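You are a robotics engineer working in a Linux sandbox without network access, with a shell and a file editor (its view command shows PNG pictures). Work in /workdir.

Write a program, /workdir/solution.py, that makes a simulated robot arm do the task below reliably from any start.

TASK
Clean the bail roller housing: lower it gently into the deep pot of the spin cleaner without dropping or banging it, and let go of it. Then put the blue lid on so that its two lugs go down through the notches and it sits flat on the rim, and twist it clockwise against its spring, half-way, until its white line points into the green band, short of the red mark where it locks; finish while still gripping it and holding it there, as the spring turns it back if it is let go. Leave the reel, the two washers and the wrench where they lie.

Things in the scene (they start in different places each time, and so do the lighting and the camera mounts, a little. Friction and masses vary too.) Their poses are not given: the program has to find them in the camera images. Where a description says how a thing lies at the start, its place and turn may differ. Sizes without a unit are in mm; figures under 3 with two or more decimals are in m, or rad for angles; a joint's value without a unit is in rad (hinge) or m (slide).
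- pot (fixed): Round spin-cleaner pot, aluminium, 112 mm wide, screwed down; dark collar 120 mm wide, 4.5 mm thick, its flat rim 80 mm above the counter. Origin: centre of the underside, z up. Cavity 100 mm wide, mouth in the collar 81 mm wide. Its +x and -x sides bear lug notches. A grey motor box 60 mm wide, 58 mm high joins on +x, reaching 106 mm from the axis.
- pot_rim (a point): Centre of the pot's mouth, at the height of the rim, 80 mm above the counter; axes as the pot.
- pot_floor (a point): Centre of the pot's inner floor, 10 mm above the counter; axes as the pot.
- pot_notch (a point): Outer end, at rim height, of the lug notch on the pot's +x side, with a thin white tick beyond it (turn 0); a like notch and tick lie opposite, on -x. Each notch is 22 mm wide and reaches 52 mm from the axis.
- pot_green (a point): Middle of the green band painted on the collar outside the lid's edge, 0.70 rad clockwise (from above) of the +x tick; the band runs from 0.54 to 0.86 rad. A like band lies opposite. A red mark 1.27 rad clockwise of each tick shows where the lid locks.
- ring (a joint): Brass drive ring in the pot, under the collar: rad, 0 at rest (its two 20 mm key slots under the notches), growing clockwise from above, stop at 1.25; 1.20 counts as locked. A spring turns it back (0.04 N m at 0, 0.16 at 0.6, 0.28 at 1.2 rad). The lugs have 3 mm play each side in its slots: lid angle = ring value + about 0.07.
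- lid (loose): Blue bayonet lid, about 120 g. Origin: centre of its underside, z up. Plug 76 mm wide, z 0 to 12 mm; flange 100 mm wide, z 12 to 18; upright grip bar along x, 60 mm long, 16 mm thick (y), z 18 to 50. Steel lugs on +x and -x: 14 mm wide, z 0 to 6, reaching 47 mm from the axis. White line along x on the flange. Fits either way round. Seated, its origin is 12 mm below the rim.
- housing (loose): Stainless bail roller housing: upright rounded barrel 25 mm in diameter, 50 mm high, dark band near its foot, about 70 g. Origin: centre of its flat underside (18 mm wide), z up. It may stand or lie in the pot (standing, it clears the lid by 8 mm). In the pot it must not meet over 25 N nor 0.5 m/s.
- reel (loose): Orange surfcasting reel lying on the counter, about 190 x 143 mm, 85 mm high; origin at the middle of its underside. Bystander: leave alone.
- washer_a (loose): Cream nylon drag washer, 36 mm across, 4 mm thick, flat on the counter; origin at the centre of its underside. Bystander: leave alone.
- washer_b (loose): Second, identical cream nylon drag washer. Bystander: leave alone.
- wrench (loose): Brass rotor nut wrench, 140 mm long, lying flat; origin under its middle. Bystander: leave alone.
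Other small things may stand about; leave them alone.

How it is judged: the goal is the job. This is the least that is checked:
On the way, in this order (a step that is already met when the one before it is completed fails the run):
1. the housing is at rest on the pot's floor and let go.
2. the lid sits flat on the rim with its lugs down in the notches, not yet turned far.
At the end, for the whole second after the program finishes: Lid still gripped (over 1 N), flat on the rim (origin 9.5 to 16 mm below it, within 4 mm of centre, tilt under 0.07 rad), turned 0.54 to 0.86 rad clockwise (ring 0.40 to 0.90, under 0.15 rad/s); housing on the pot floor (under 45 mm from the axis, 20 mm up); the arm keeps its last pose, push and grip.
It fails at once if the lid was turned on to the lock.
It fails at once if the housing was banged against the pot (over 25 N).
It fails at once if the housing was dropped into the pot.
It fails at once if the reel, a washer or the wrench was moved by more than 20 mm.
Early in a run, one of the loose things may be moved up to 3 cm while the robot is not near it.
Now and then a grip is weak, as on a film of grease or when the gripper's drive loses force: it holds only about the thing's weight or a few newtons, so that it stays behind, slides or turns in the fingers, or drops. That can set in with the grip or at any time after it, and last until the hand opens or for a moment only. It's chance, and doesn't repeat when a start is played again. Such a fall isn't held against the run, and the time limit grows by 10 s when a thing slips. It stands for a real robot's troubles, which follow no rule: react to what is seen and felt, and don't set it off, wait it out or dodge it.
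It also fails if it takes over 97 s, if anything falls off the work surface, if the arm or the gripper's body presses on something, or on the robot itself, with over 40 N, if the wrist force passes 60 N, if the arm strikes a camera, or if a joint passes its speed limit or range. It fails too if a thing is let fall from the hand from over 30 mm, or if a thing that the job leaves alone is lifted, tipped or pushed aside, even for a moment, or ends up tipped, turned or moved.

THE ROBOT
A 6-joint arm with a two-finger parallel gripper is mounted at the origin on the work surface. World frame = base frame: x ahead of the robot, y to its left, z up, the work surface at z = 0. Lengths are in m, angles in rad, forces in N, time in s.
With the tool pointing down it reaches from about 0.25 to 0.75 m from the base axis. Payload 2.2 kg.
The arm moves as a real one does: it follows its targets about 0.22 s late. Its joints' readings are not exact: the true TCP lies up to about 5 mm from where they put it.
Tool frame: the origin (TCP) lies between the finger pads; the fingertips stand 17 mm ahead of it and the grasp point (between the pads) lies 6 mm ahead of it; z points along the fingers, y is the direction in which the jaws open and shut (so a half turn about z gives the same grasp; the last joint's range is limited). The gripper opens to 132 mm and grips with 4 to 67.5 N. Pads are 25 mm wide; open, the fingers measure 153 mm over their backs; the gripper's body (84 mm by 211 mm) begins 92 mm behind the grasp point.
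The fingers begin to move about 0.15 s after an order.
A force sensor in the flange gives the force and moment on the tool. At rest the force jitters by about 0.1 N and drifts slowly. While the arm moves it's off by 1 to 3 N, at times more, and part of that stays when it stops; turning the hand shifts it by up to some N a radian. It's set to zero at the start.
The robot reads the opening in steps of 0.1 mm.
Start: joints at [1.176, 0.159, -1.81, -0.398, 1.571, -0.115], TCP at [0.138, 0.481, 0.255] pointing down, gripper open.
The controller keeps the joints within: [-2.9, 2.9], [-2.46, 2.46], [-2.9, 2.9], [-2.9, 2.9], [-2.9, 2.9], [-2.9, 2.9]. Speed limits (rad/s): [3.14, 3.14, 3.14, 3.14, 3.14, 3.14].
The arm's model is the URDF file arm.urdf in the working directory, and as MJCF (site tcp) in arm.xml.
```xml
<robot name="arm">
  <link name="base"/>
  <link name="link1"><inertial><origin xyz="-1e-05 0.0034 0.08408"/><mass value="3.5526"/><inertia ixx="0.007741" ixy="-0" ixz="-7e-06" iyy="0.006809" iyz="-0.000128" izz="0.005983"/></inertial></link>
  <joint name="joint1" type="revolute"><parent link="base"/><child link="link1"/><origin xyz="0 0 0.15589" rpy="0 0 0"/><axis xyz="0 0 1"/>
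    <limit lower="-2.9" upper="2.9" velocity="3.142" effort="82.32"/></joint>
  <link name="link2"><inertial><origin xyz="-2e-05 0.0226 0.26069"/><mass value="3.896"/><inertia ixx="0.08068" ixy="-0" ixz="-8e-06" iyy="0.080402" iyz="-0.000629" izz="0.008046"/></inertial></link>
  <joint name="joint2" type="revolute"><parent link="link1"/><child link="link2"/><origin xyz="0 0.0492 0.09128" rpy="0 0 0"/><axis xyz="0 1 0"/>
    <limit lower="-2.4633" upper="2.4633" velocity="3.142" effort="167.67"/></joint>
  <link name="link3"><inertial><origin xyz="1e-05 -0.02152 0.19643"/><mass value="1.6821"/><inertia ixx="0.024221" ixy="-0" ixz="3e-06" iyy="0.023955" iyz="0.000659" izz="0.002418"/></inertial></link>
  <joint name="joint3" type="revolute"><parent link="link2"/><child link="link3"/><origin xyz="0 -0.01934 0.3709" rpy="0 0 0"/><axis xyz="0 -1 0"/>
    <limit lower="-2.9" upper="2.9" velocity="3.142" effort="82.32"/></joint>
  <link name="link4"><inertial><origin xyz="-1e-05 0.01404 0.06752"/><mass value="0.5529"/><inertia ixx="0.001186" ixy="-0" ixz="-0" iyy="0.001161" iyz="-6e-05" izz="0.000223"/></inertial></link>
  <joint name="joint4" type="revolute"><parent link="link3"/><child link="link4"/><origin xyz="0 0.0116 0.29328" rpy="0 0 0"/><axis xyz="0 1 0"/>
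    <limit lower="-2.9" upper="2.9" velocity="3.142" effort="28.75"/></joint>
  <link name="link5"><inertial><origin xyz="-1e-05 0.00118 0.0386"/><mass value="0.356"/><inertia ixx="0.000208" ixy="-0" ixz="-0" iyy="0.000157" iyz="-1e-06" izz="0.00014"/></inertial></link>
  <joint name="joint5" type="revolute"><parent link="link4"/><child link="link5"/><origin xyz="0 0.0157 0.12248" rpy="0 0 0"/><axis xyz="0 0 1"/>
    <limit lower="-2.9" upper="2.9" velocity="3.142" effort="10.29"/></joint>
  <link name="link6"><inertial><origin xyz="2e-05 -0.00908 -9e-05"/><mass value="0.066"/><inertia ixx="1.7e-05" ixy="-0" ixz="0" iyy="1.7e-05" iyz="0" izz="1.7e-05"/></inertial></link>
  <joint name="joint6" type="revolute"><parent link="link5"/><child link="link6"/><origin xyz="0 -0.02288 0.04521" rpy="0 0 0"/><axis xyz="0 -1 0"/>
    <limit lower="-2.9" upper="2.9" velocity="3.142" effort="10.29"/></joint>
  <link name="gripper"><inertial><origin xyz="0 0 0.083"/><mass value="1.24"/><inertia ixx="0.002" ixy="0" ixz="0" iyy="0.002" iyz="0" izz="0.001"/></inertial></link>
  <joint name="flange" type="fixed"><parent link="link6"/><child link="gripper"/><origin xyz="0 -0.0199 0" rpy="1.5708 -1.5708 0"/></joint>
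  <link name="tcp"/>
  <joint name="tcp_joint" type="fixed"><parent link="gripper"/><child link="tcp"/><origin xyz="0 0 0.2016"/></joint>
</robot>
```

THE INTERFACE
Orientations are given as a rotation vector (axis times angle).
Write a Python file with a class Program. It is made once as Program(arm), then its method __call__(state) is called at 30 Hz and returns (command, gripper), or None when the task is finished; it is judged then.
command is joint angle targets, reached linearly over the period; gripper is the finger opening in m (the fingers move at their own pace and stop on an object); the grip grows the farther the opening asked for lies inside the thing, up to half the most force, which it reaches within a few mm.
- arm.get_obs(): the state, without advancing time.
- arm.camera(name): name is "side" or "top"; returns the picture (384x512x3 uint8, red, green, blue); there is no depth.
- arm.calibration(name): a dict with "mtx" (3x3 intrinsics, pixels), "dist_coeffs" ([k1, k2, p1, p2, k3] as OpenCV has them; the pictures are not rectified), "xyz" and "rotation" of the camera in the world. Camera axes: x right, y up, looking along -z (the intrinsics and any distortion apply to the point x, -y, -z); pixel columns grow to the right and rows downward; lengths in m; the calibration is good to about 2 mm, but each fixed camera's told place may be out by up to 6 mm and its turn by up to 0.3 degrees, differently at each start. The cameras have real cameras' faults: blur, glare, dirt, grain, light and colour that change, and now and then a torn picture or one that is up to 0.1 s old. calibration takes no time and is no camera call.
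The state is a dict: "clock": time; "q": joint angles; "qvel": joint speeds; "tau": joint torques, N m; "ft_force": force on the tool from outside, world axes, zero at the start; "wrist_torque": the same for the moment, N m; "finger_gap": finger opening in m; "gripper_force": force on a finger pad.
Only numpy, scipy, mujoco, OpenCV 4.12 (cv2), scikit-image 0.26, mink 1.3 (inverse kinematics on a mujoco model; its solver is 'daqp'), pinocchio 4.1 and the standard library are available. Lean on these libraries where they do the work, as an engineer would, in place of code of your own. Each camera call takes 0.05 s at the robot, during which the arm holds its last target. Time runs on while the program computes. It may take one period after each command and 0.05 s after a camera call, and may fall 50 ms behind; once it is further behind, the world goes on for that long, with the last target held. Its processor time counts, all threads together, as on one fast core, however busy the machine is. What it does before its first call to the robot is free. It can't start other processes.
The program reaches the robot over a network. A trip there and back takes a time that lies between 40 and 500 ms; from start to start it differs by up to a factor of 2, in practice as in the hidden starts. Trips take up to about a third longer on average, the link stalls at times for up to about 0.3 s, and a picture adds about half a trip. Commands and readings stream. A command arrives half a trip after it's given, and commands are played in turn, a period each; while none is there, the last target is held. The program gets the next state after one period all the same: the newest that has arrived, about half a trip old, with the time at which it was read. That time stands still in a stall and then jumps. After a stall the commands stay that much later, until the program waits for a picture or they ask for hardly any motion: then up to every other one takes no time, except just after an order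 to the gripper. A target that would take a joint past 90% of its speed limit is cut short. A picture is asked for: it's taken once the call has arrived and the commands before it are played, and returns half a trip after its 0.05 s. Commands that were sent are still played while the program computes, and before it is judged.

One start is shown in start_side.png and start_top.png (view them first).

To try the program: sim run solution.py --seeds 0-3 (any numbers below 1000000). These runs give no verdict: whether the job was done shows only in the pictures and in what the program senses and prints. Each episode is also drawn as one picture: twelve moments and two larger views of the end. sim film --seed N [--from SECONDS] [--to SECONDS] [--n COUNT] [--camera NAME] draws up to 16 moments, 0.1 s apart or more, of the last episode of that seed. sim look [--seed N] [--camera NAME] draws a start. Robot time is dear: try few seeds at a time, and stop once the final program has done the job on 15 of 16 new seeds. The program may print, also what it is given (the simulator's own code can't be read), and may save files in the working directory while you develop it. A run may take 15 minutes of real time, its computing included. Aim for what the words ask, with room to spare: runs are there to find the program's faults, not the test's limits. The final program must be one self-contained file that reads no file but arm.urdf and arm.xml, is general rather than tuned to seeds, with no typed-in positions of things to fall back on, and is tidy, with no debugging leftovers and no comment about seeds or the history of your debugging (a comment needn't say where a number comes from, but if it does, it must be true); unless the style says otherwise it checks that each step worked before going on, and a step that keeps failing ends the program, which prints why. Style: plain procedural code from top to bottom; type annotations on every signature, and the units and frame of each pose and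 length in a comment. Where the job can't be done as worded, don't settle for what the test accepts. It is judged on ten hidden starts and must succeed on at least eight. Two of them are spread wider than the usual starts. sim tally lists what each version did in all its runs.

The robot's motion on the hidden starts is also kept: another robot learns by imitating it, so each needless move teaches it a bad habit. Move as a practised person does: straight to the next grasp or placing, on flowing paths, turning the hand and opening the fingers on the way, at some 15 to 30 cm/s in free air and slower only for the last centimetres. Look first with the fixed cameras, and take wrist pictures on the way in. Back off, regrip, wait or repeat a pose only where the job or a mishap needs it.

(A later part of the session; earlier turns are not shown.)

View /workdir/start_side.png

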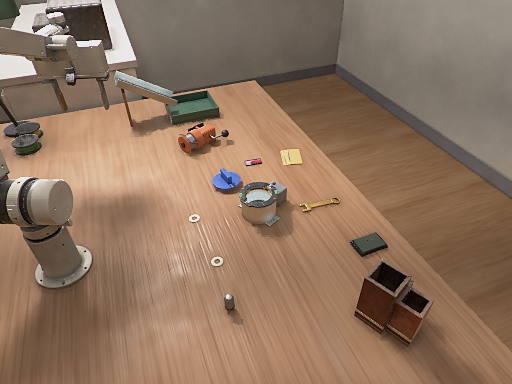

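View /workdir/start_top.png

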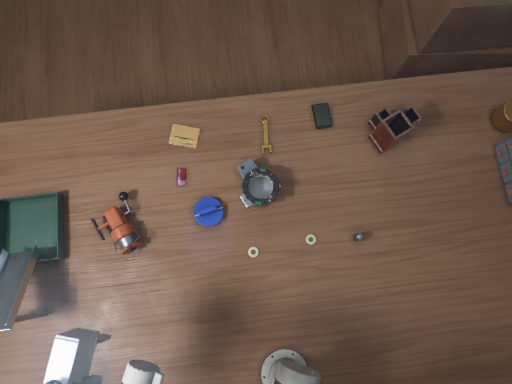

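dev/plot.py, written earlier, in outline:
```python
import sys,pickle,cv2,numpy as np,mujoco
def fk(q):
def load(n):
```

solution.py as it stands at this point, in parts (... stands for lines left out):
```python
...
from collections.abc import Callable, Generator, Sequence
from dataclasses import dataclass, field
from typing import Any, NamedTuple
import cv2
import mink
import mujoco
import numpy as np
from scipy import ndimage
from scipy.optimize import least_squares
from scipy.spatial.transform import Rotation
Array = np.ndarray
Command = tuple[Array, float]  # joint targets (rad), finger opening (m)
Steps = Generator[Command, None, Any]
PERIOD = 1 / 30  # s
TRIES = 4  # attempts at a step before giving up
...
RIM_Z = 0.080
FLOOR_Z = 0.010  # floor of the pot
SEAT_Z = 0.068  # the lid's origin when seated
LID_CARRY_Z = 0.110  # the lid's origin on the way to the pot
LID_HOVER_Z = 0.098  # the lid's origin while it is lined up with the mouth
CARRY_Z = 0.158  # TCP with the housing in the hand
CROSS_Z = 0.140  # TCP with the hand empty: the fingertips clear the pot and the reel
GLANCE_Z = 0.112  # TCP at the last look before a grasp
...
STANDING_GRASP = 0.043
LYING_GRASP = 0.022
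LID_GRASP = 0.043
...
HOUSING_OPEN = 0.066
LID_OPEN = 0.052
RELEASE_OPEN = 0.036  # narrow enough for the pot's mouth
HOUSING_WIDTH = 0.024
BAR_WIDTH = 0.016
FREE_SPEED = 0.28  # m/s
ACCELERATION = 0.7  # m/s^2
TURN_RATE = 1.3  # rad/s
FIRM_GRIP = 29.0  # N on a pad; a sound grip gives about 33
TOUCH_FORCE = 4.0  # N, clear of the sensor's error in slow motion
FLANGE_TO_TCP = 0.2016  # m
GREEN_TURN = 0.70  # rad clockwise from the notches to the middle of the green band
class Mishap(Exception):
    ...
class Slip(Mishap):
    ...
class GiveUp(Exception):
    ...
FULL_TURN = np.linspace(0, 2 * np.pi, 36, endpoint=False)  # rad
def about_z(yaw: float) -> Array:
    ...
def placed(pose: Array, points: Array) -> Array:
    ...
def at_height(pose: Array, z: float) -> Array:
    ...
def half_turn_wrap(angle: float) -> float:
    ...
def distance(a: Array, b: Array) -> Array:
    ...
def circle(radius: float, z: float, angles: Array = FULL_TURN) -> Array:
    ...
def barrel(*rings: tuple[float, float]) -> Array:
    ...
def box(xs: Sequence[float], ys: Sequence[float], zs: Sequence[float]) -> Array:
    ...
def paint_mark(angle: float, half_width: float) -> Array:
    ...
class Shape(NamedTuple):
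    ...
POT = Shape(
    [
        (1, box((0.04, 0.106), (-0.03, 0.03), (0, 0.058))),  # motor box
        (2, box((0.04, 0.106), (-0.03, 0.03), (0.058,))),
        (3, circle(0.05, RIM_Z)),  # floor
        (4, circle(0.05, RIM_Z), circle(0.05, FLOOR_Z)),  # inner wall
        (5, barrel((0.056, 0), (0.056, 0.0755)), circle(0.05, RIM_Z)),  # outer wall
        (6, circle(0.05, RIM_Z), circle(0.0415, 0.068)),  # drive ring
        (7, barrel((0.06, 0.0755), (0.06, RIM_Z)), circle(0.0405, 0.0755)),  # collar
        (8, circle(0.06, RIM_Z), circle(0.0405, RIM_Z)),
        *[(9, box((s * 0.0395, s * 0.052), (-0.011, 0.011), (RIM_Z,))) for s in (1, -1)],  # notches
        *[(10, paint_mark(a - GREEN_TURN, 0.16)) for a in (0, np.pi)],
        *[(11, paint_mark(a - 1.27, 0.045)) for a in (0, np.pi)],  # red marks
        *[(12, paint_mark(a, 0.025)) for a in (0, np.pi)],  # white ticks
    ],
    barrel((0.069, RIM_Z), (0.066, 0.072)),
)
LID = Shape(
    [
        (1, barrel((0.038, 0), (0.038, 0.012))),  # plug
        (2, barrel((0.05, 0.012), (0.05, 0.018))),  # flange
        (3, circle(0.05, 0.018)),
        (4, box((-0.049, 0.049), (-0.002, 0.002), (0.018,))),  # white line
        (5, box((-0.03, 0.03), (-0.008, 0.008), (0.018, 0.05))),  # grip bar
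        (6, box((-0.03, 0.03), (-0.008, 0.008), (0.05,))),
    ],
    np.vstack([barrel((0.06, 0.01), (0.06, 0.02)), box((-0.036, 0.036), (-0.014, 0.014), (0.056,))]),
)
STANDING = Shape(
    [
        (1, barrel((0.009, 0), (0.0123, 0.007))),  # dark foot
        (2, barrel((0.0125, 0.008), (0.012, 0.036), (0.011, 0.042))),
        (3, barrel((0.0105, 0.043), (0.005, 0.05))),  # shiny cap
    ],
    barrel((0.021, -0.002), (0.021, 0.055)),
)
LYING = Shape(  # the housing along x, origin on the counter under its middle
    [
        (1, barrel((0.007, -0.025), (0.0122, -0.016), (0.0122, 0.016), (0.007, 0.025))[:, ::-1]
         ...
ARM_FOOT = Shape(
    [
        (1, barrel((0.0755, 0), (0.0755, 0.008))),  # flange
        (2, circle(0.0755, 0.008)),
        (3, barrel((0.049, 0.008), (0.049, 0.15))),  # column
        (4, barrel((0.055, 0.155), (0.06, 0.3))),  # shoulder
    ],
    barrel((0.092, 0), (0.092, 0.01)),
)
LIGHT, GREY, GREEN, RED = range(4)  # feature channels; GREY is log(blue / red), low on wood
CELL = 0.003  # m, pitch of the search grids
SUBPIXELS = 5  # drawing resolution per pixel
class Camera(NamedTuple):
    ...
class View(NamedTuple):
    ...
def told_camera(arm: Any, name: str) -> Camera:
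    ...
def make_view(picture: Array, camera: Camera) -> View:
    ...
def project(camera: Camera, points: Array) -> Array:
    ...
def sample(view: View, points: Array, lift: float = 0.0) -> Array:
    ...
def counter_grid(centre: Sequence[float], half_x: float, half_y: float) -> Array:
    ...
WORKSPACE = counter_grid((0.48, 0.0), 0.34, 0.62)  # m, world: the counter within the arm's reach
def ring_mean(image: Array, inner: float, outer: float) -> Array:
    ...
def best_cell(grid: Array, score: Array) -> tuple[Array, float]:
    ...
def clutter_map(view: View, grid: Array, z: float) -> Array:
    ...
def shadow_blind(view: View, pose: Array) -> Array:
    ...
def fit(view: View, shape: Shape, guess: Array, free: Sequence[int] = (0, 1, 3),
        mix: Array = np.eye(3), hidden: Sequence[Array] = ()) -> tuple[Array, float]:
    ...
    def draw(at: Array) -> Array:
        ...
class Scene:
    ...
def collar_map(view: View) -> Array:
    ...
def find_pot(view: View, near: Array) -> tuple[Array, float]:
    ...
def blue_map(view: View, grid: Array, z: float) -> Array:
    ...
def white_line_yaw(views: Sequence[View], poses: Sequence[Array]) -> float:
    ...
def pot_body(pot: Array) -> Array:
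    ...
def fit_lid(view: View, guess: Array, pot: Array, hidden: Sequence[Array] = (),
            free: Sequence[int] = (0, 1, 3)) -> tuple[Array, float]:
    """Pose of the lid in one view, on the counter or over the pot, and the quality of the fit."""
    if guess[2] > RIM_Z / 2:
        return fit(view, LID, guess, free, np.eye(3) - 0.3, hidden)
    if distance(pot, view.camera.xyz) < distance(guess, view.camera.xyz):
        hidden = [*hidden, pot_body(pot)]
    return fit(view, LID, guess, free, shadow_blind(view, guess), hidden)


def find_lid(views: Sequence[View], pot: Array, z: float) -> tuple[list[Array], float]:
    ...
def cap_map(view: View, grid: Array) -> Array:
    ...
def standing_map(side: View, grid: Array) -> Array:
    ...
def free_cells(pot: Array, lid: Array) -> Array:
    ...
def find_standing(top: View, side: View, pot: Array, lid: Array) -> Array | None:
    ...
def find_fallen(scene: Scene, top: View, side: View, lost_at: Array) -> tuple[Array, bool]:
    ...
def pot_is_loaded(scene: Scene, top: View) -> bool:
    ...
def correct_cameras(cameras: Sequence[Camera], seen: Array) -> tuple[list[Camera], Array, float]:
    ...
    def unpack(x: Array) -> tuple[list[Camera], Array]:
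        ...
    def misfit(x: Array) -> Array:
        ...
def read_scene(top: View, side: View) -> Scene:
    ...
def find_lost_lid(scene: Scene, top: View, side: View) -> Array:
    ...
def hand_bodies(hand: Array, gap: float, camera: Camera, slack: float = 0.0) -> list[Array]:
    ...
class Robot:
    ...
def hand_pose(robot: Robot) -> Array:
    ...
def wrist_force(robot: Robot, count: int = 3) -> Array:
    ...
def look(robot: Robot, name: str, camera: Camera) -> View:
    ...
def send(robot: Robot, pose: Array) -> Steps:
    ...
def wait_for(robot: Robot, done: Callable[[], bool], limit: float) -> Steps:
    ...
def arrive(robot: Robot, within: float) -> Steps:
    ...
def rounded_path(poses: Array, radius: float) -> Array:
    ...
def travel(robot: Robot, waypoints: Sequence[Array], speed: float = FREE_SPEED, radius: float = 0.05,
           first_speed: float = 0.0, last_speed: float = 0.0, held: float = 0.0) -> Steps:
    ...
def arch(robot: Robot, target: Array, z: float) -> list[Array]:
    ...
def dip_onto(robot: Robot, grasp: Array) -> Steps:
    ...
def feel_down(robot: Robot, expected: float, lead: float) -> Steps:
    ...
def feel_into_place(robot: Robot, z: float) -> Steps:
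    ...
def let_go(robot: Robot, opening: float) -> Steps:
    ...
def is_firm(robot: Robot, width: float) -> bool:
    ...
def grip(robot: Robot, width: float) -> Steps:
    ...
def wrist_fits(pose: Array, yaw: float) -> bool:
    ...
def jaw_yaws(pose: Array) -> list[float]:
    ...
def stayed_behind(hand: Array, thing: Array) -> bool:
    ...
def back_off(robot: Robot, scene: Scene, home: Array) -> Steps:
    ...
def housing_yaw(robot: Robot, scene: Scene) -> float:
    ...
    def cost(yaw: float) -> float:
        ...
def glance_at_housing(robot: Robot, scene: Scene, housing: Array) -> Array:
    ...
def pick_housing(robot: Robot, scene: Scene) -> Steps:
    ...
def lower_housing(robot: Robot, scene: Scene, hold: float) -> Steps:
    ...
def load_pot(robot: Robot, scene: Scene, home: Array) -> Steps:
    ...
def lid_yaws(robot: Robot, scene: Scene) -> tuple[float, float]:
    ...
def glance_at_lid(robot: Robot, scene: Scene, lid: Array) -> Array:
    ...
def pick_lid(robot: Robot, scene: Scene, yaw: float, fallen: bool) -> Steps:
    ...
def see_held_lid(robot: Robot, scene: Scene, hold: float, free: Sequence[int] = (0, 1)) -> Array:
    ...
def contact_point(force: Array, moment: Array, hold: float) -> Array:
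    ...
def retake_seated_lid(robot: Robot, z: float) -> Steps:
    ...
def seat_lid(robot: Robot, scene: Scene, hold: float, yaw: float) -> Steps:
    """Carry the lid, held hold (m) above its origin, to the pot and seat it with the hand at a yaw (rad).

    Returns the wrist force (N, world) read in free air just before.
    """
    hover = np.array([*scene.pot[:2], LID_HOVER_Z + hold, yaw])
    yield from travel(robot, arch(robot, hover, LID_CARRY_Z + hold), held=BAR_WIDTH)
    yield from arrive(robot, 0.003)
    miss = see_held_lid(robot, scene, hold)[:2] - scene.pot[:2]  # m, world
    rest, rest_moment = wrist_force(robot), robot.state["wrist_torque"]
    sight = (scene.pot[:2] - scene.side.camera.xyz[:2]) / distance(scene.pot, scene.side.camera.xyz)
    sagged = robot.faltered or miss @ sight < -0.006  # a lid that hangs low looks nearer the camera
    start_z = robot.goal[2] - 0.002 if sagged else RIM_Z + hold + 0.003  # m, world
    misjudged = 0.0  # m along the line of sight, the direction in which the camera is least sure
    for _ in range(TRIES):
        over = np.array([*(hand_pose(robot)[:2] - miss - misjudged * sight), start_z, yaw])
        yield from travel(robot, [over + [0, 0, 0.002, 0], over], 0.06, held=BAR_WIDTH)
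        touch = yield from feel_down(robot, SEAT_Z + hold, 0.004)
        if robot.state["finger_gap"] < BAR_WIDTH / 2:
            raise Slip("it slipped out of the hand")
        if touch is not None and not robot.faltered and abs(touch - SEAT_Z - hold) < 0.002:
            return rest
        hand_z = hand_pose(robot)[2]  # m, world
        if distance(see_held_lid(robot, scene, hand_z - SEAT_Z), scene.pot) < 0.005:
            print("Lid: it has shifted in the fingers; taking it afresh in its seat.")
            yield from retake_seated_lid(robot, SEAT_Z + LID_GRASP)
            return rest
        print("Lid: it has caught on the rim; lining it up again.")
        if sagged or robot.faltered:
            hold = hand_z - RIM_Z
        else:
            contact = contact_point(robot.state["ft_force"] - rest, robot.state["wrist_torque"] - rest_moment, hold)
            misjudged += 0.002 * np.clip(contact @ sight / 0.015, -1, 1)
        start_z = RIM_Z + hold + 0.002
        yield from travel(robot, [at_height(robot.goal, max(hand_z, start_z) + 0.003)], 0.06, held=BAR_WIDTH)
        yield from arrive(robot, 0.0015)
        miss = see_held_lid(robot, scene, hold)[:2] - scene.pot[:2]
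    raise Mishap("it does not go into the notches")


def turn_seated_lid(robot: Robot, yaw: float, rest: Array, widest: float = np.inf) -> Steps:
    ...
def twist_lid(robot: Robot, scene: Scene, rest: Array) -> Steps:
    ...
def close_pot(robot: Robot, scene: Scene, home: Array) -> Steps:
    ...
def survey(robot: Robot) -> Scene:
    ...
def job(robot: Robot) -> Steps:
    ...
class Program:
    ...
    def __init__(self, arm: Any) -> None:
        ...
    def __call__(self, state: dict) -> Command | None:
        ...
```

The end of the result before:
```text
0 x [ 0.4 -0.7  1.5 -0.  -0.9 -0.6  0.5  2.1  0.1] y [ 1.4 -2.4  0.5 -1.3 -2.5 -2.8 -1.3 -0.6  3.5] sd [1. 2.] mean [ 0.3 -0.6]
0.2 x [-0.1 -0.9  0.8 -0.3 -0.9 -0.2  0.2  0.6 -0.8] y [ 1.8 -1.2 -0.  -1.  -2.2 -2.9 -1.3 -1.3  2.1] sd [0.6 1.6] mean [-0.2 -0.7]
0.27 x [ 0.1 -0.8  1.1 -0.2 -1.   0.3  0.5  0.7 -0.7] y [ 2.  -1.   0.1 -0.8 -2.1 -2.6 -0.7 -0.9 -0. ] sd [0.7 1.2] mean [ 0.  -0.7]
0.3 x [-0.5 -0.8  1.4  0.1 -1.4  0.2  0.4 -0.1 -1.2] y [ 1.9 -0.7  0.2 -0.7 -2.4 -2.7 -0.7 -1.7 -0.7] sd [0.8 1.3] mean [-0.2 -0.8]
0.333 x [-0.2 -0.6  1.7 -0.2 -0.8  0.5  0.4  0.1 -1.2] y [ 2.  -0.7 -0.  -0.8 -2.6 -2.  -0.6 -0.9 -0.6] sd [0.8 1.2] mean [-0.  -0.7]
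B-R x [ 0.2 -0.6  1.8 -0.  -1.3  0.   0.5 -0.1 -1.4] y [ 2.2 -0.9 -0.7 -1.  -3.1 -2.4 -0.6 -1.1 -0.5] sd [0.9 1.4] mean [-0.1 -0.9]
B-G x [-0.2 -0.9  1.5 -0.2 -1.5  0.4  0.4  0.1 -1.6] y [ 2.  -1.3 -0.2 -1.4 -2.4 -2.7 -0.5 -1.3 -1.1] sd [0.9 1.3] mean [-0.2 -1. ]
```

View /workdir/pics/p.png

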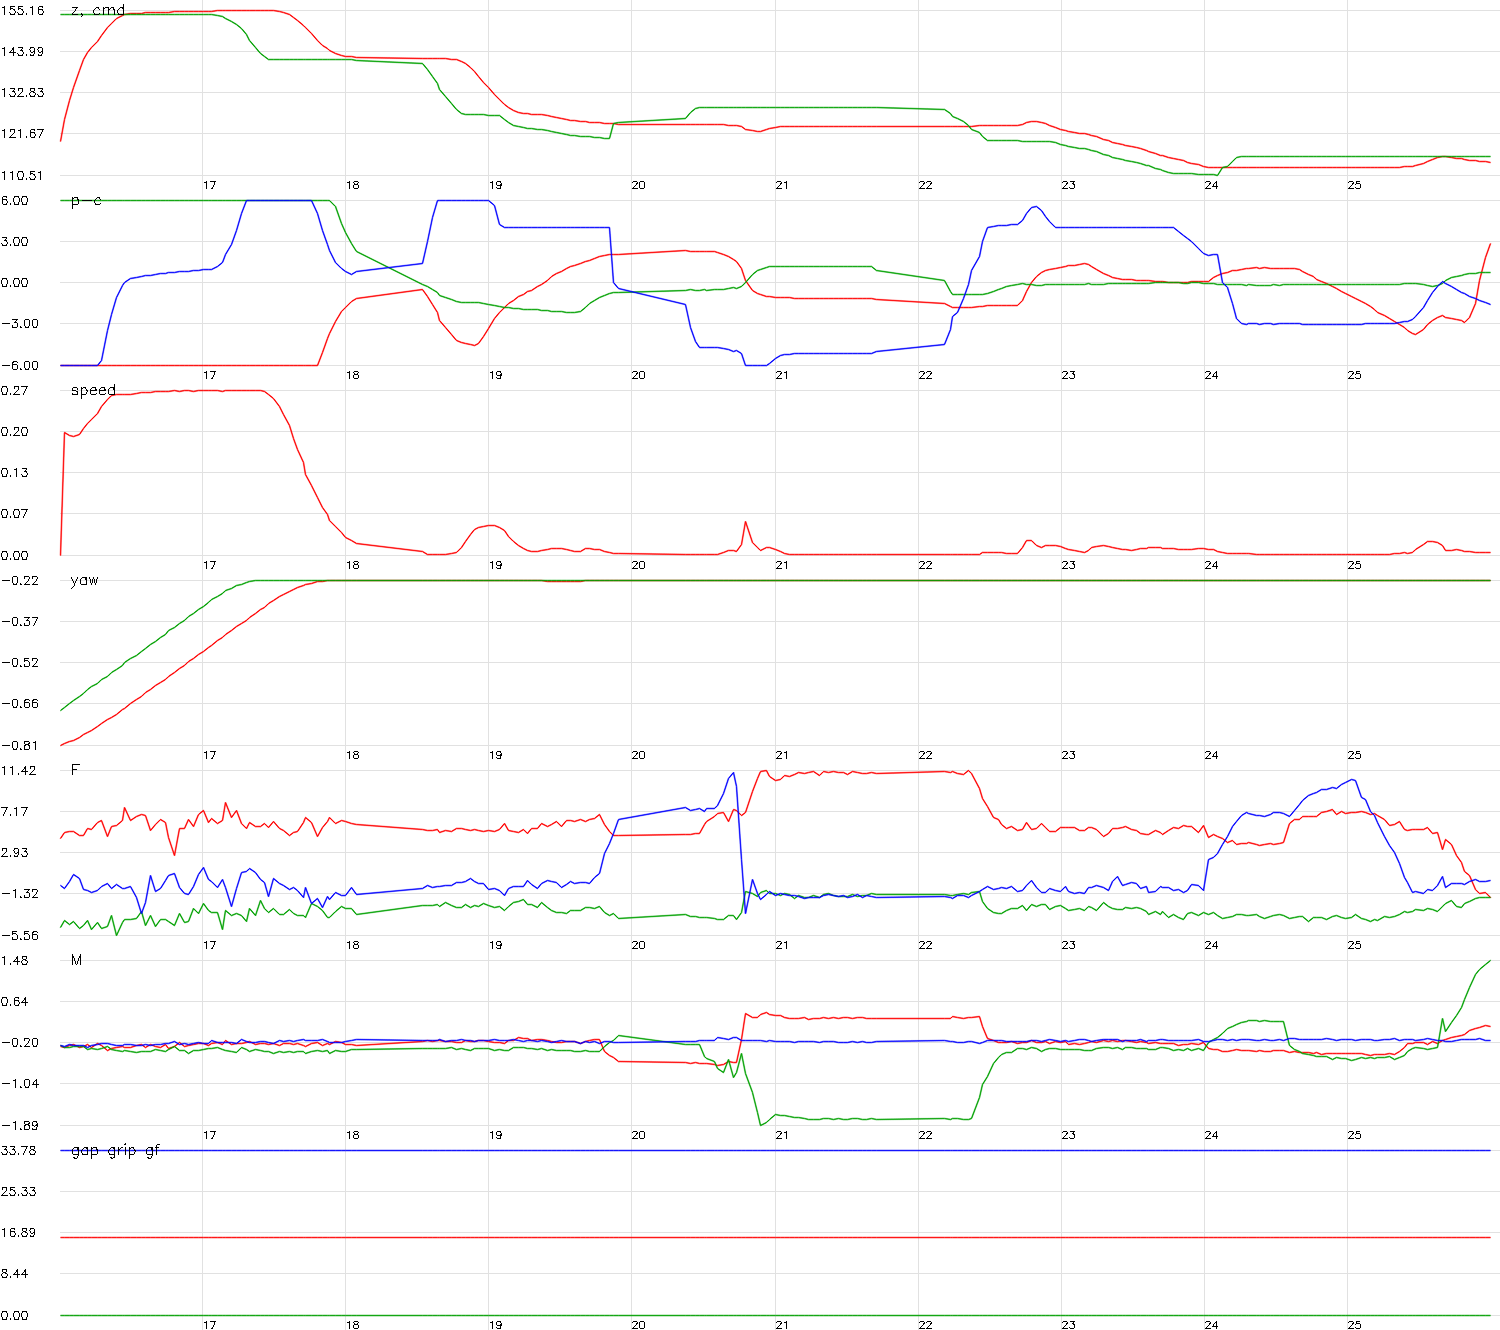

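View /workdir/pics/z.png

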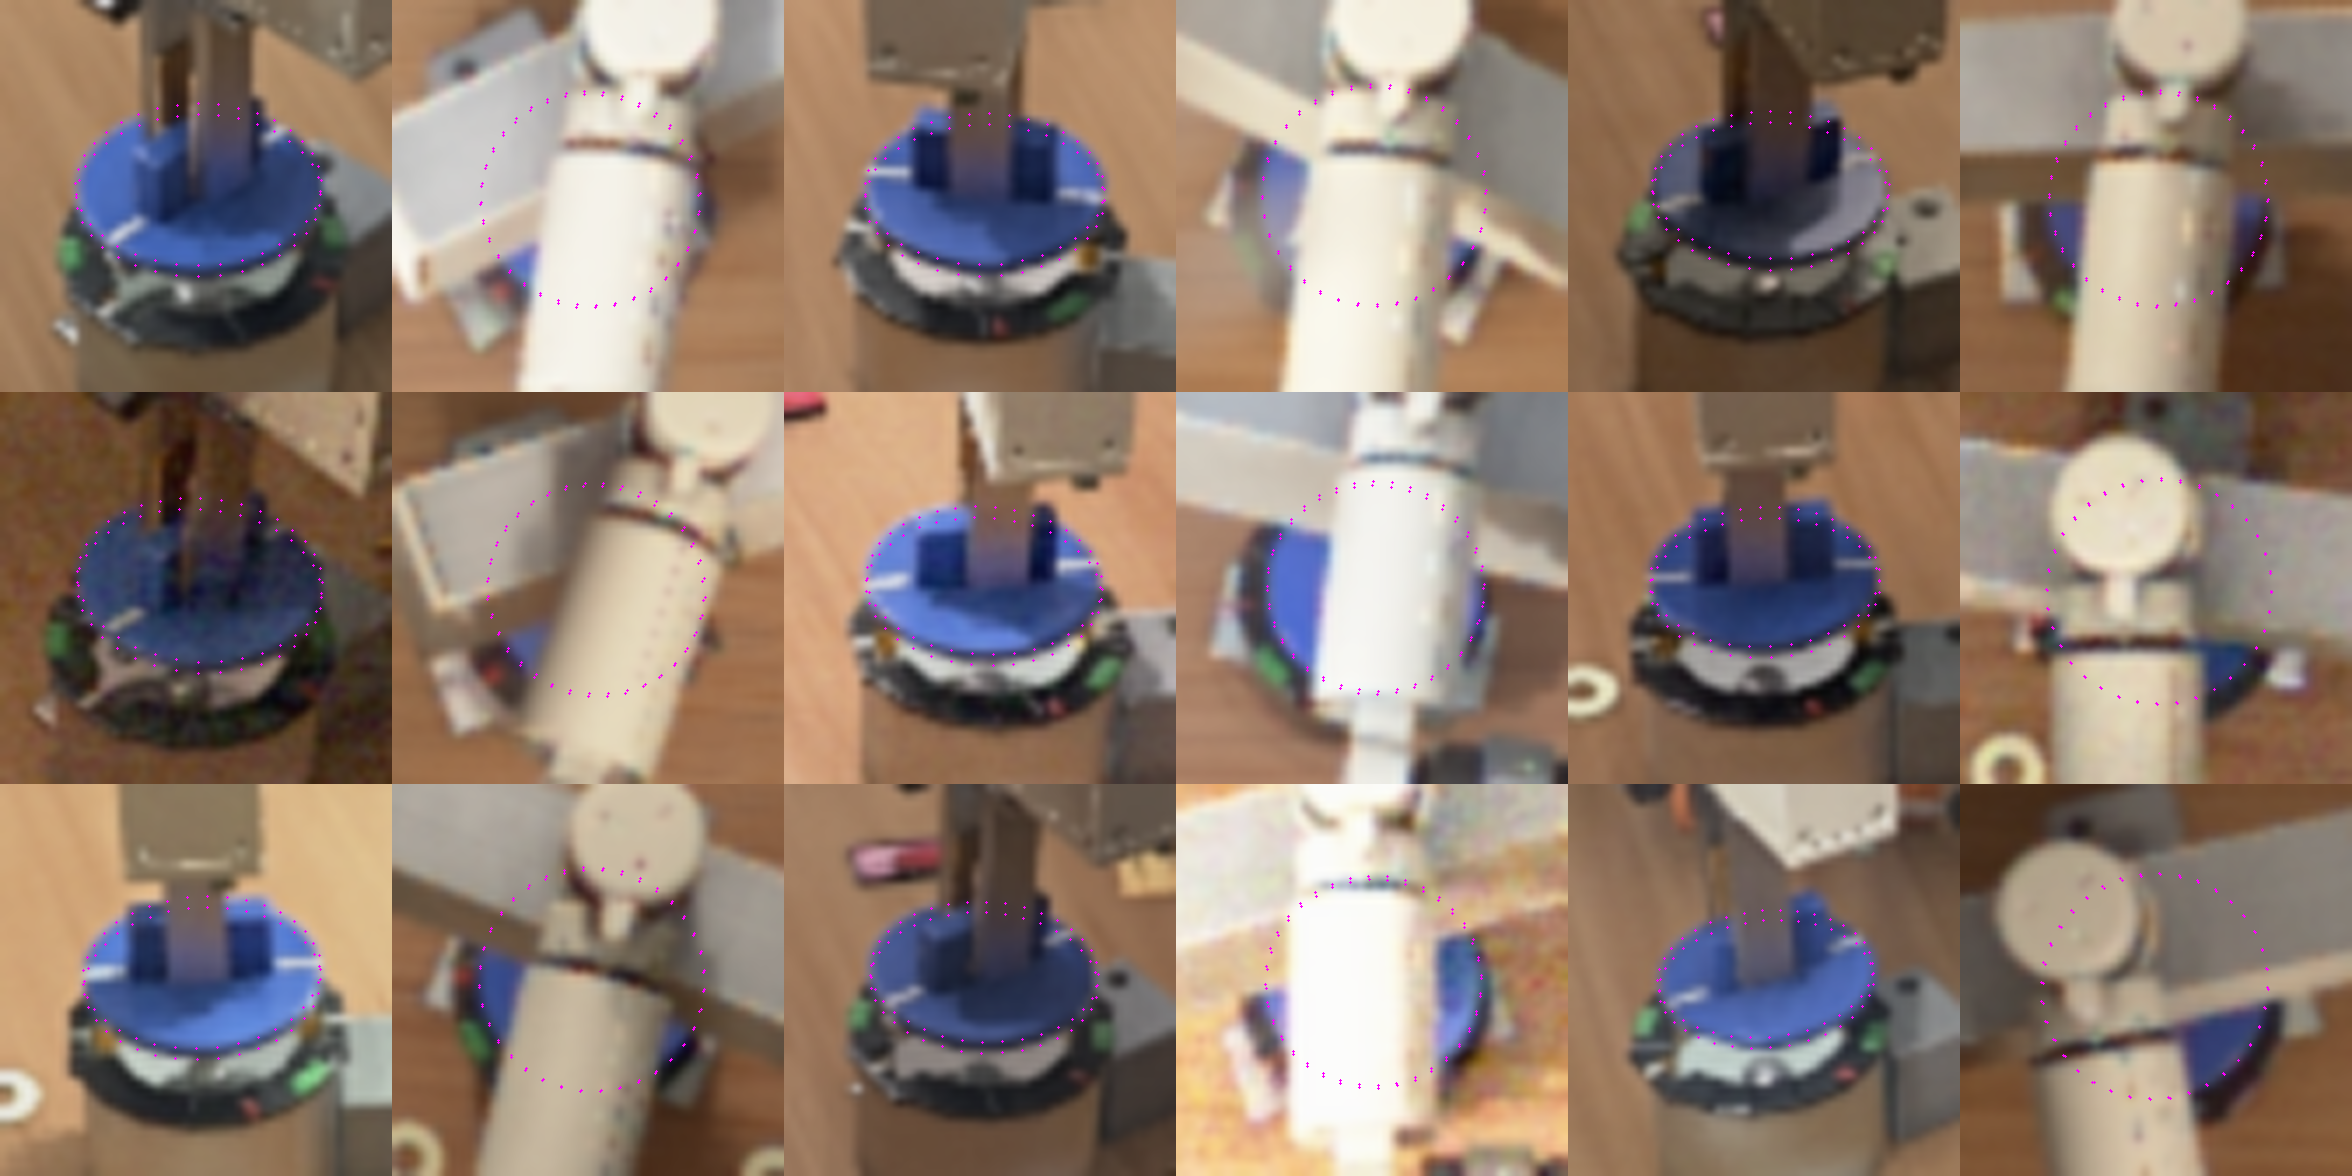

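```bash
cd /workdir; cat > dev/jp.py <<'E'
import sys;sys.path.insert(0,'dev')
from plot import *
L,D=load(int(sys.argv[1]));a,b=map(float,sys.argv[2:4]);n=len(D['t'])
q=np.array([s['q'] for s in L['st'][:n]]);tau=np.array([s['tau'] for s in L['st'][:n]]);c=np.array([x[0] for x in L['cmd'][:n]]);k=(D['t']>a)&(D['t']<b);t=D['t'][k]
P=[panel(t,np.c_[q[k,j]-c[k,j][-1],c[k,j]-c[k,j][-1]]*1e3,'q%d meas(red) cmd(green) mrad'%(j+1),H=170) for j in range(5)]
cv2.imwrite('pics/p.png',np.vstack(P+[panel(t,tau[k,:4]-tau[k,:4][0],'tau'),panel(t,D['f'][k]-D['f'][k][0],'F'),panel(t,D['m'][k]-D['m'][k][0],'M')]))
E
python dev/jp.py 10 18.0 25
```

View /workdir/pics/p.png

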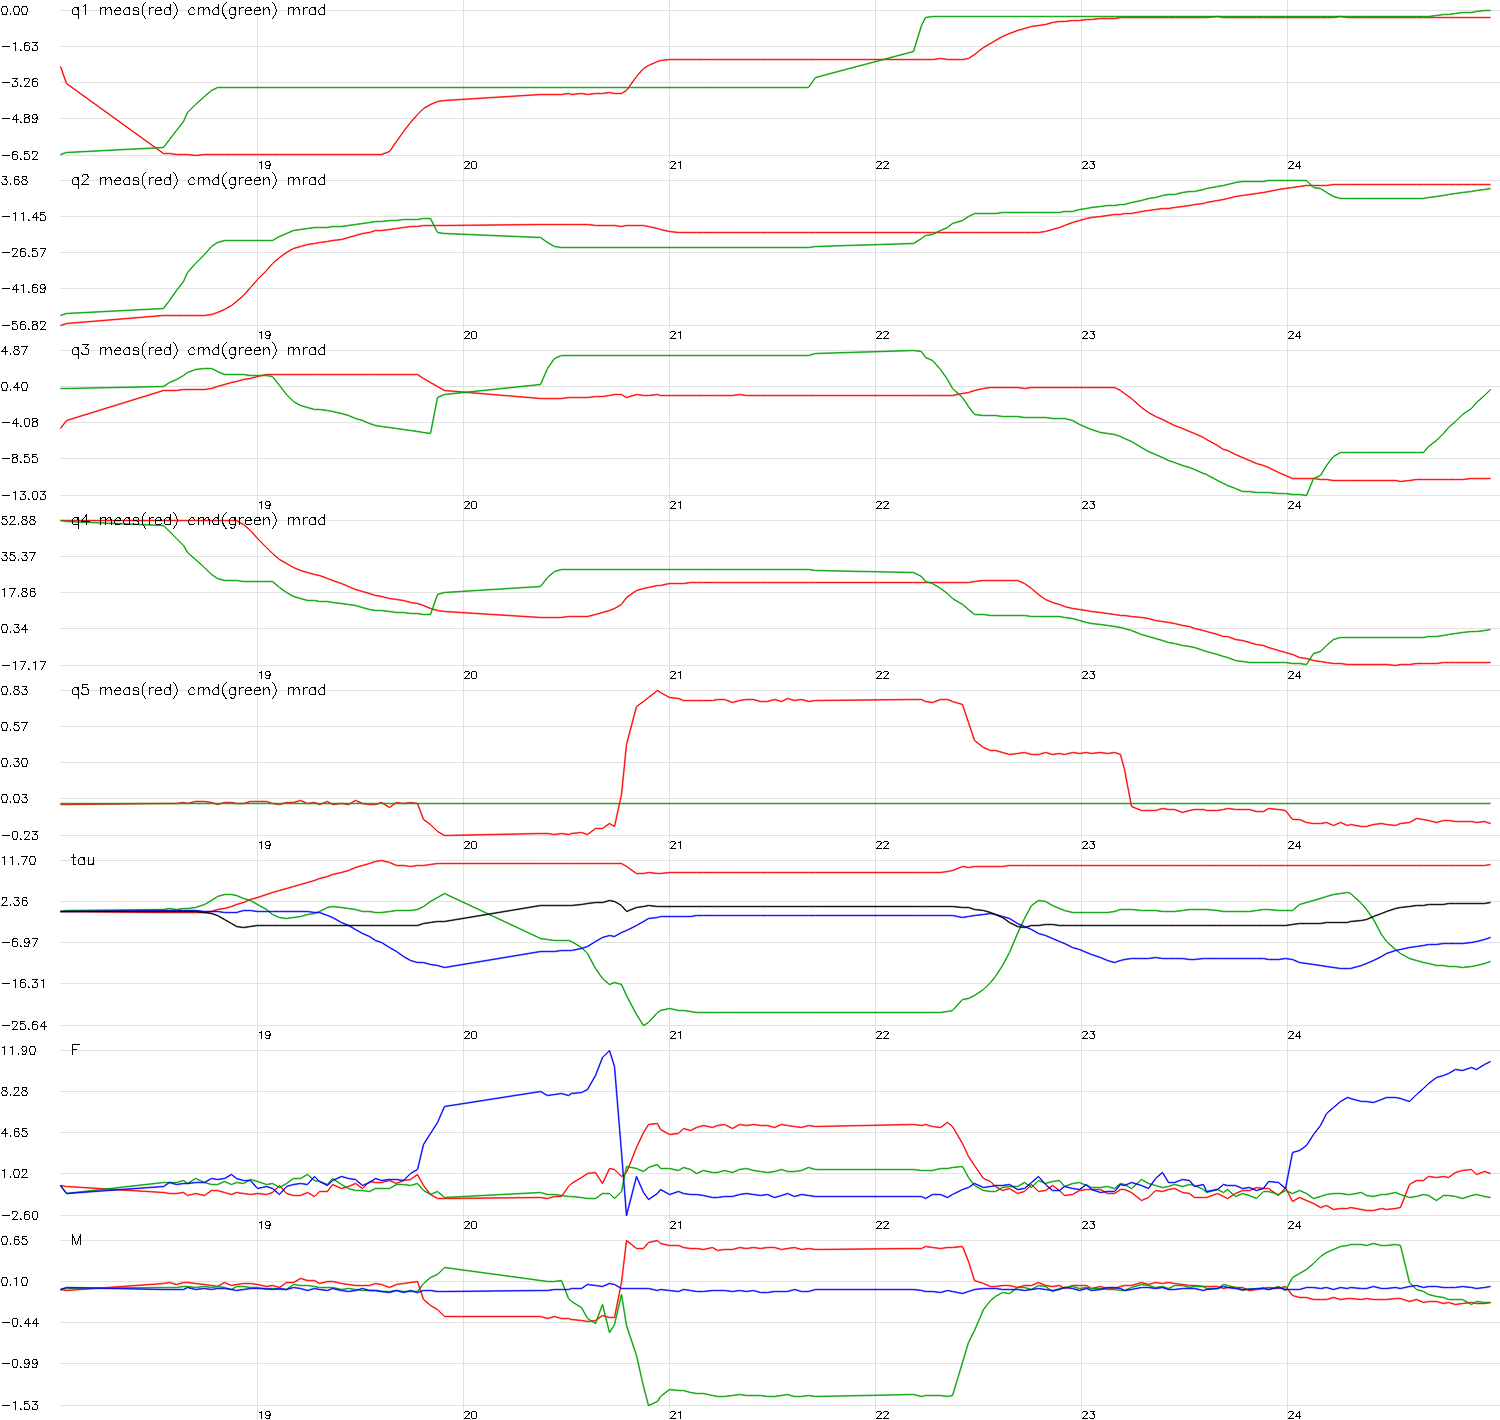

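```bash
cd /workdir; cat > dev/edlib.py <<'E'
s=open('solution.py').read()
def rep(a,b):
    global s
    assert s.count(a)==1,(s.count(a),a); s=s.replace(a,b)
def block(start,end,new):
    global s
    a=s.index(start); b=s.index(end,a); s=s[:a]+new+s[b:]
def done(): open('solution.py','w').write(s)
E
cat > dev/ed2.py <<'E'
from edlib import *
block("    hover = np.array([*scene.pot[:2], LID_HOVER_Z","        touch = yield from feel_down(robot, SEAT_Z + hold",'''    # The joints stick when they reverse, so stop short and let the correction carry on the same way.
    approach = (scene.pot - robot.goal)[:2] / max(distance(scene.pot, robot.goal), 0.05)
    hover = np.array([*(scene.pot[:2] - 0.005 * approach), LID_HOVER_Z + hold, yaw])
    yield from travel(robot, arch(robot, hover, LID_CARRY_Z + hold), held=BAR_WIDTH)
    yield from arrive(robot, 0.003)
    offset = (see_held_lid(robot, scene, hold) - hand_pose(robot))[:2]  # m, world: lid from hand
    rest, rest_moment = wrist_force(robot), robot.state["wrist_torque"]
    sight = (scene.pot[:2] - scene.side.camera.xyz[:2]) / distance(scene.pot, scene.side.camera.xyz)
    sagged = robot.faltered or offset @ sight < -0.006  # a lid that hangs low looks nearer the camera
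    start_z = robot.goal[2] - 0.002 if sagged else RIM_Z + hold + 0.003  # m, world
    misjudged = 0.0  # m along the line of sight, the direction in which the camera is least sure
    for _ in range(TRIES):
        over = np.array([*(scene.pot[:2] - offset - misjudged * sight), start_z, yaw])
        bend = at_height(over, (robot.goal[2] + start_z) / 2)
        yield from travel(robot, [bend, over], 0.06, held=BAR_WIDTH)
        yield from wait_for(robot, lambda: distance(hand_pose(robot), robot.goal) < 0.0008, 1.2)
''')
block("        start_z = RIM_Z + hold + 0.002","    raise Mishap(\"it does not go into",'''        start_z = RIM_Z + hold + 0.003
        yield from travel(robot, [at_height(robot.goal, max(hand_z, start_z) + 0.01)], 0.06, held=BAR_WIDTH)
        yield from arrive(robot, 0.003)
        offset = (see_held_lid(robot, scene, hold) - hand_pose(robot))[:2]
''')
rep("np.eye(3) - 0.3, hidden","np.eye(3) - 0.32, hidden")
done()
E
PYTHONPATH=dev python dev/ed2.py
cat > dev/inject.py <<'E'

import os as _os
_P0=Program
class Program:
    """dev only: makes the hand lose or weaken its grip once"""
    def __init__(s,arm):
        s.p=_P0(arm); s.until=None; s.mode=None
    def __call__(s,st):
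        c=s.p(st); r=s.p.robot; t=st['clock']
        if c is None or 'scene' not in _LOG: return c
        pot=_LOG['scene']['pot']
        if s.mode is None: s.mode=MODES[min(MODES,key=lambda k:abs(k[0]-pot[0])+abs(k[1]-pot[1]))]; print('MODE',s.mode)
        g=r.goal; d=distance(g,pot); gap=st['finger_gap']; H=r.opening==0 and .022<gap<.025 and st['gripper_force']>5; Ld=r.opening==0 and .015<gap<.017
        m=s.mode
        if s.until is None:
            if (m=='h_mid' and H and g[2]>.15 and d<.16) or (m=='h_pot' and H and d<.02) or (m=='h_edge' and H and d<.085) or (m=='l_mid' and Ld and g[2]>.13) or (m=='l_pot' and Ld and d<.008) or (m=='l_edge' and Ld and d<.04):
                s.until=t+.25; s.g=gap+.008
            if m=='l_twist' and Ld and d<.02 and g[2]<.116 and half_turn_wrap(g[3]-pot[3])<-.35: s.until=t+1.2; s.g=.03
            if m=='l_slide' and Ld and g[2]>.14: s.until=t+.02; s.g=.0172
            if s.until: print('INJECT',round(t,1))
        if s.until and t<s.until: return c[0],s.g
        return c
E
cat > dev/modes.py <<'E'
MODES={(.548,-.013):'h_mid',(.56,-.051):'h_pot',(.64,-.04):'l_mid',(.575,.011):'l_pot',(.605,-.095):'l_twist',(.665,-.028):'l_slide',(.467,.069):'h_edge',(.496,-.008):'l_edge'}
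E
cat solution.py dev/note.py dev/modes.py dev/inject.py dev/wrap.py > exp4.py; sim run exp4.py --seeds 0-7
```

```text
seed 0: ran (37.43 s, 0.57 s of it while the program computed)
  peaks (forces smoothed over 0.04 s; joint_speed as a share of its limit): {'wrist_N': 7.91, 'joint_speed': 0.29}
  printed:
    pot [ 0.547 -0.013  0.    -0.473] lid [ 0.543 -0.259  0.     2.738] h [0.555 0.367 0.    0.   ]
    MODE h_mid
       glance_at_housing t=3.0 [0. 0. 0. 0.]
    INJECT 5.6
    log 15
    Housing: it slipped out of the hand.
       feel t=19.6 None gap 0.05204999999999999 gf 0.0
       feel t=24.4 3.4 gap 0.023999999999999997 gf 33.7
       glance_at_lid t=27.7 [0. 0. 0. 0.]
       see_held_lid t=31.6 [-0.44 -9.97 98.3  -0.  ]
       feel t=34.4 -0.1 gap 0.015899999999999997 gf 32.5
       see_held_lid t=36.1 [ 0.    1.19 68.   -0.67]
    Done: the housing is in the pot and the lid is held in the green band.
seed 1: ran (21.65 s, 0.4 s of it while the program computed)
  peaks (forces smoothed over 0.04 s; joint_speed as a share of its limit): {'wrist_N': 14.55, 'joint_speed': 0.4}
  printed:
    pot [ 0.559 -0.05   0.     0.442] lid [ 0.604 -0.254  0.     1.611] h [0.589 0.134 0.    0.   ]
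    MODE h_pot
       glance_at_housing t=3.4 [0. 0. 0. 0.]
    INJECT 5.9
    log 17
       feel t=10.0 None gap 0.00045 gf 0.0
       glance_at_lid t=12.2 [0. 0. 0. 0.]
       see_held_lid t=16.1 [-0.77 -7.42 98.33  0.  ]
       feel t=18.6 -0.1 gap 0.015899999999999997 gf 33.8
       see_held_lid t=20.3 [ 0.56  0.38 67.99 -0.69]
    Done: the housing is in the pot and the lid is held in the green band.
seed 2: ran (34.24 s, 0.47 s of it while the program computed)
  peaks (forces smoothed over 0.04 s; joint_speed as a share of its limit): {'wrist_N': 9.72, 'joint_speed': 0.32}
  printed:
    pot [ 0.639 -0.039  0.    -0.419] lid [ 0.514 -0.159  0.     2.643] h [0.507 0.268 0.    0.   ]
    MODE l_mid
       glance_at_housing t=3.1 [0. 0. 0. 0.]
    log 16
       feel t=8.5 0.2 gap 0.0237 gf 33.8
       glance_at_lid t=11.5 [ 9.12 25.66  0.   -0.  ]
    INJECT 13.3
    Lid: it slipped out of the hand.
       feel t=25.2 None gap 0.05204999999999999 gf 0.0
       see_held_lid t=27.9 [-4.76 -5.26 98.11 -0.  ]
       feel t=31.0 0.4 gap 0.015899999999999997 gf 33.7
       see_held_lid t=32.9 [ 2.08 -2.33 68.01 -0.71]
    Done: the housing is in the pot and the lid is held in the green band.
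seed 3: ran (49.48 s, 0.54 s of it while the program computed)
  peaks (forces smoothed over 0.04 s; joint_speed as a share of its limit): {'wrist_N': 49.25, 'joint_speed': 0.38}
  printed:
    pot [0.576 0.011 0.    0.065] lid [ 0.6   -0.34   0.     1.526] h [0.494 0.196 0.    0.   ]
    MODE l_pot
       glance_at_housing t=2.9 [0. 0. 0. 0.]
    log 18
       feel t=7.5 0.1 gap 0.0237 gf 33.8
       glance_at_lid t=10.0 [0. 0. 0. 0.]
    INJECT 13.5
       see_held_lid t=14.8 [ -6.03 -25.17 100.38  -0.  ]
       feel t=16.9 30.0 gap 0.0153 gf 36.4
       see_held_lid t=17.1 [ 8.   12.7  67.91 -0.01]
    Lid: it has caught on the rim; lining it up again.
       see_held_lid t=18.8 [ 3.64 13.31 88.08 -0.  ]
       feel t=20.4 12.6 gap 0.0153 gf 33.9
       see_held_lid t=20.6 [ 6.57  6.52 67.98  0.  ]
    Lid: it has caught on the rim; lining it up again.
       see_held_lid t=21.6 [-0.17  3.18 92.21 -0.  ]
       feel t=22.9 12.7 gap 0.0153 gf 33.7
       see_held_lid t=23.1 [ 6.5   3.79 67.94  0.  ]
    Lid: it has caught on the rim; lining it up again.
       see_held_lid t=24.0 [-1.41 -0.21 92.18  0.  ]
       feel t=25.4 12.1 gap 0.0153 gf 33.7
       see_held_lid t=25.6 [ 7.6   3.51 67.92  0.  ]
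    Lid: it has caught on the rim; lining it up again.
       see_held_lid t=26.5 [ 0.56  0.33 92.13  0.  ]
    Lid: it does not go into the notches.
       feel t=28.8 32.4 gap 0.0153 gf 33.6
       feel t=38.3 None gap 0.05204999999999999 gf 0.0
       see_held_lid t=40.0 [-0.9  -9.76 98.76 -0.  ]
       feel t=42.8 16.4 gap 0.015899999999999997 gf 33.7
       see_held_lid t=42.9 [ 8.8  19.13 67.78 -0.  ]
    Lid: it has caught on the rim; lining it up again.
       see_held_lid t=43.9 [ 0.21  3.6  92.09 -0.  ]
       feel t=46.4 -0.1 gap 0.015899999999999997 gf 33.7
       see_held_lid t=48.1 [ 1.05  2.74 68.01 -0.67]
    Done: the housing is in the pot and the lid is held in the green band.
seed 4: ran (25.99 s, 0.37 s of it while the program computed)
  peaks (forces smoothed over 0.04 s; joint_speed as a share of its limit): {'wrist_N': 31.42, 'joint_speed': 0.28}
  printed:
    pot [ 0.605 -0.095  0.     0.435] lid [0.581 0.284 0.    1.115] h [ 0.638 -0.296  0.     0.   ]
    MODE l_twist
       glance_at_housing t=4.9 [-7.08 14.66  0.    0.  ]
    log 19
       feel t=9.8 -0.2 gap 0.0237 gf 33.8
       glance_at_lid t=12.5 [0. 0. 0. 0.]
       see_held_lid t=16.6 [ 1.33  3.64 98.02  0.  ]
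       feel t=19.4 -0.0 gap 0.015899999999999997 gf 33.6
    INJECT 20.1
    Lid: the grip is weak; easing the spring and taking it afresh.
       see_held_lid t=24.6 [-0.27 -0.9  68.06 -0.69]
    Done: the housing is in the pot and the lid is held in the green band.
seed 5: ran (29.3 s, 0.34 s of it while the program computed)
  peaks (forces smoothed over 0.04 s; joint_speed as a share of its limit): {'wrist_N': 12.7, 'joint_speed': 0.42}
  printed:
    pot [ 0.665 -0.028  0.    -0.222] lid [0.372 0.287 0.    2.313] h [ 0.414 -0.14   0.     0.   ]
    MODE l_slide
       glance_at_housing t=4.0 [ 17.8  -11.59   0.     0.  ]
    log 20
       feel t=10.3 0.7 gap 0.023549999999999998 gf 33.8
       glance_at_lid t=13.9 [0. 0. 0. 0.]
    INJECT 15.6
       see_held_lid t=18.3 [-12.39  -4.58  98.16   0.  ]
       feel t=20.6 18.6 gap 0.015899999999999997 gf 33.7
       see_held_lid t=20.8 [12.31 20.6  67.95  0.  ]
    Lid: it has caught on the rim; lining it up again.
       see_held_lid t=21.9 [ 3.39  6.18 92.19  0.  ]
       feel t=24.7 0.2 gap 0.015899999999999997 gf 33.7
       see_held_lid t=24.9 [ 1.9   1.35 67.96 -0.  ]
    Lid: it has shifted in the fingers; taking it afresh in its seat.
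       see_held_lid t=27.9 [ 2.22  1.43 68.01 -0.68]
    Done: the housing is in the pot and the lid is held in the green band.
seed 6: ran (25.43 s, 0.33 s of it while the program computed)
  peaks (forces smoothed over 0.04 s; joint_speed as a share of its limit): {'wrist_N': 20.69, 'joint_speed': 0.35}
  printed:
    pot [ 0.467  0.069  0.    -0.121] lid [0.671 0.151 0.    1.083] h [ 0.503 -0.314  0.     0.   ]
    MODE h_edge
       glance_at_housing t=4.6 [0. 0. 0. 0.]
    log 21
    INJECT 7.5
       feel t=13.5 None gap 0.00045 gf 0.0
       glance_at_lid t=15.9 [0. 0. 0. 0.]
       see_held_lid t=19.8 [ 4.98  2.64 97.86  0.  ]
       feel t=22.4 -0.4 gap 0.015899999999999997 gf 33.7
       see_held_lid t=24.1 [ 1.24  0.34 68.04 -0.65]
    Done: the housing is in the pot and the lid is held in the green band.
seed 7: ran (30.16 s, 0.44 s of it while the program computed)
  peaks (forces smoothed over 0.04 s; joint_speed as a share of its limit): {'wrist_N': 28.36, 'joint_speed': 0.43}
  printed:
    pot [ 0.496 -0.008  0.    -0.264] lid [ 0.556 -0.165  0.     1.463] h [0.457 0.154 0.    0.   ]
    MODE l_edge
       glance_at_housing t=3.0 [0. 0. 0. 0.]
    log 22
       feel t=7.4 0.1 gap 0.023549999999999998 gf 33.8
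       glance_at_lid t=9.3 [22.67  8.07  0.   -0.03]
    INJECT 12.1
       see_held_lid t=14.0 [ -0.34 -17.9  102.74  -0.  ]
    Lid: it slipped out of the hand.
       feel t=23.1 None gap 0.05204999999999999 gf 0.2
       see_held_lid t=24.8 [-2.06 -4.17 98.45 -0.  ]
       feel t=27.1 0.5 gap 0.015899999999999997 gf 33.6
       see_held_lid t=28.8 [ 1.87  0.8  68.08 -0.66]
    Done: the housing is in the pot and the lid is held in the green band.
seed 0 drawn, picture: /workdir/pics/film_35_0.png
seed 1 drawn, picture: /workdir/pics/film_35_1.png
seed 2 drawn, picture: /workdir/pics/film_35_2.png
seed 3 drawn, picture: /workdir/pics/film_35_3.png
seed 4 drawn, picture: /workdir/pics/film_35_4.png
seed 5 drawn, picture: /workdir/pics/film_35_5.png
seed 6 drawn, picture: /workdir/pics/film_35_6.png
seed 7 drawn, picture: /workdir/pics/film_35_7.png
8 run
```

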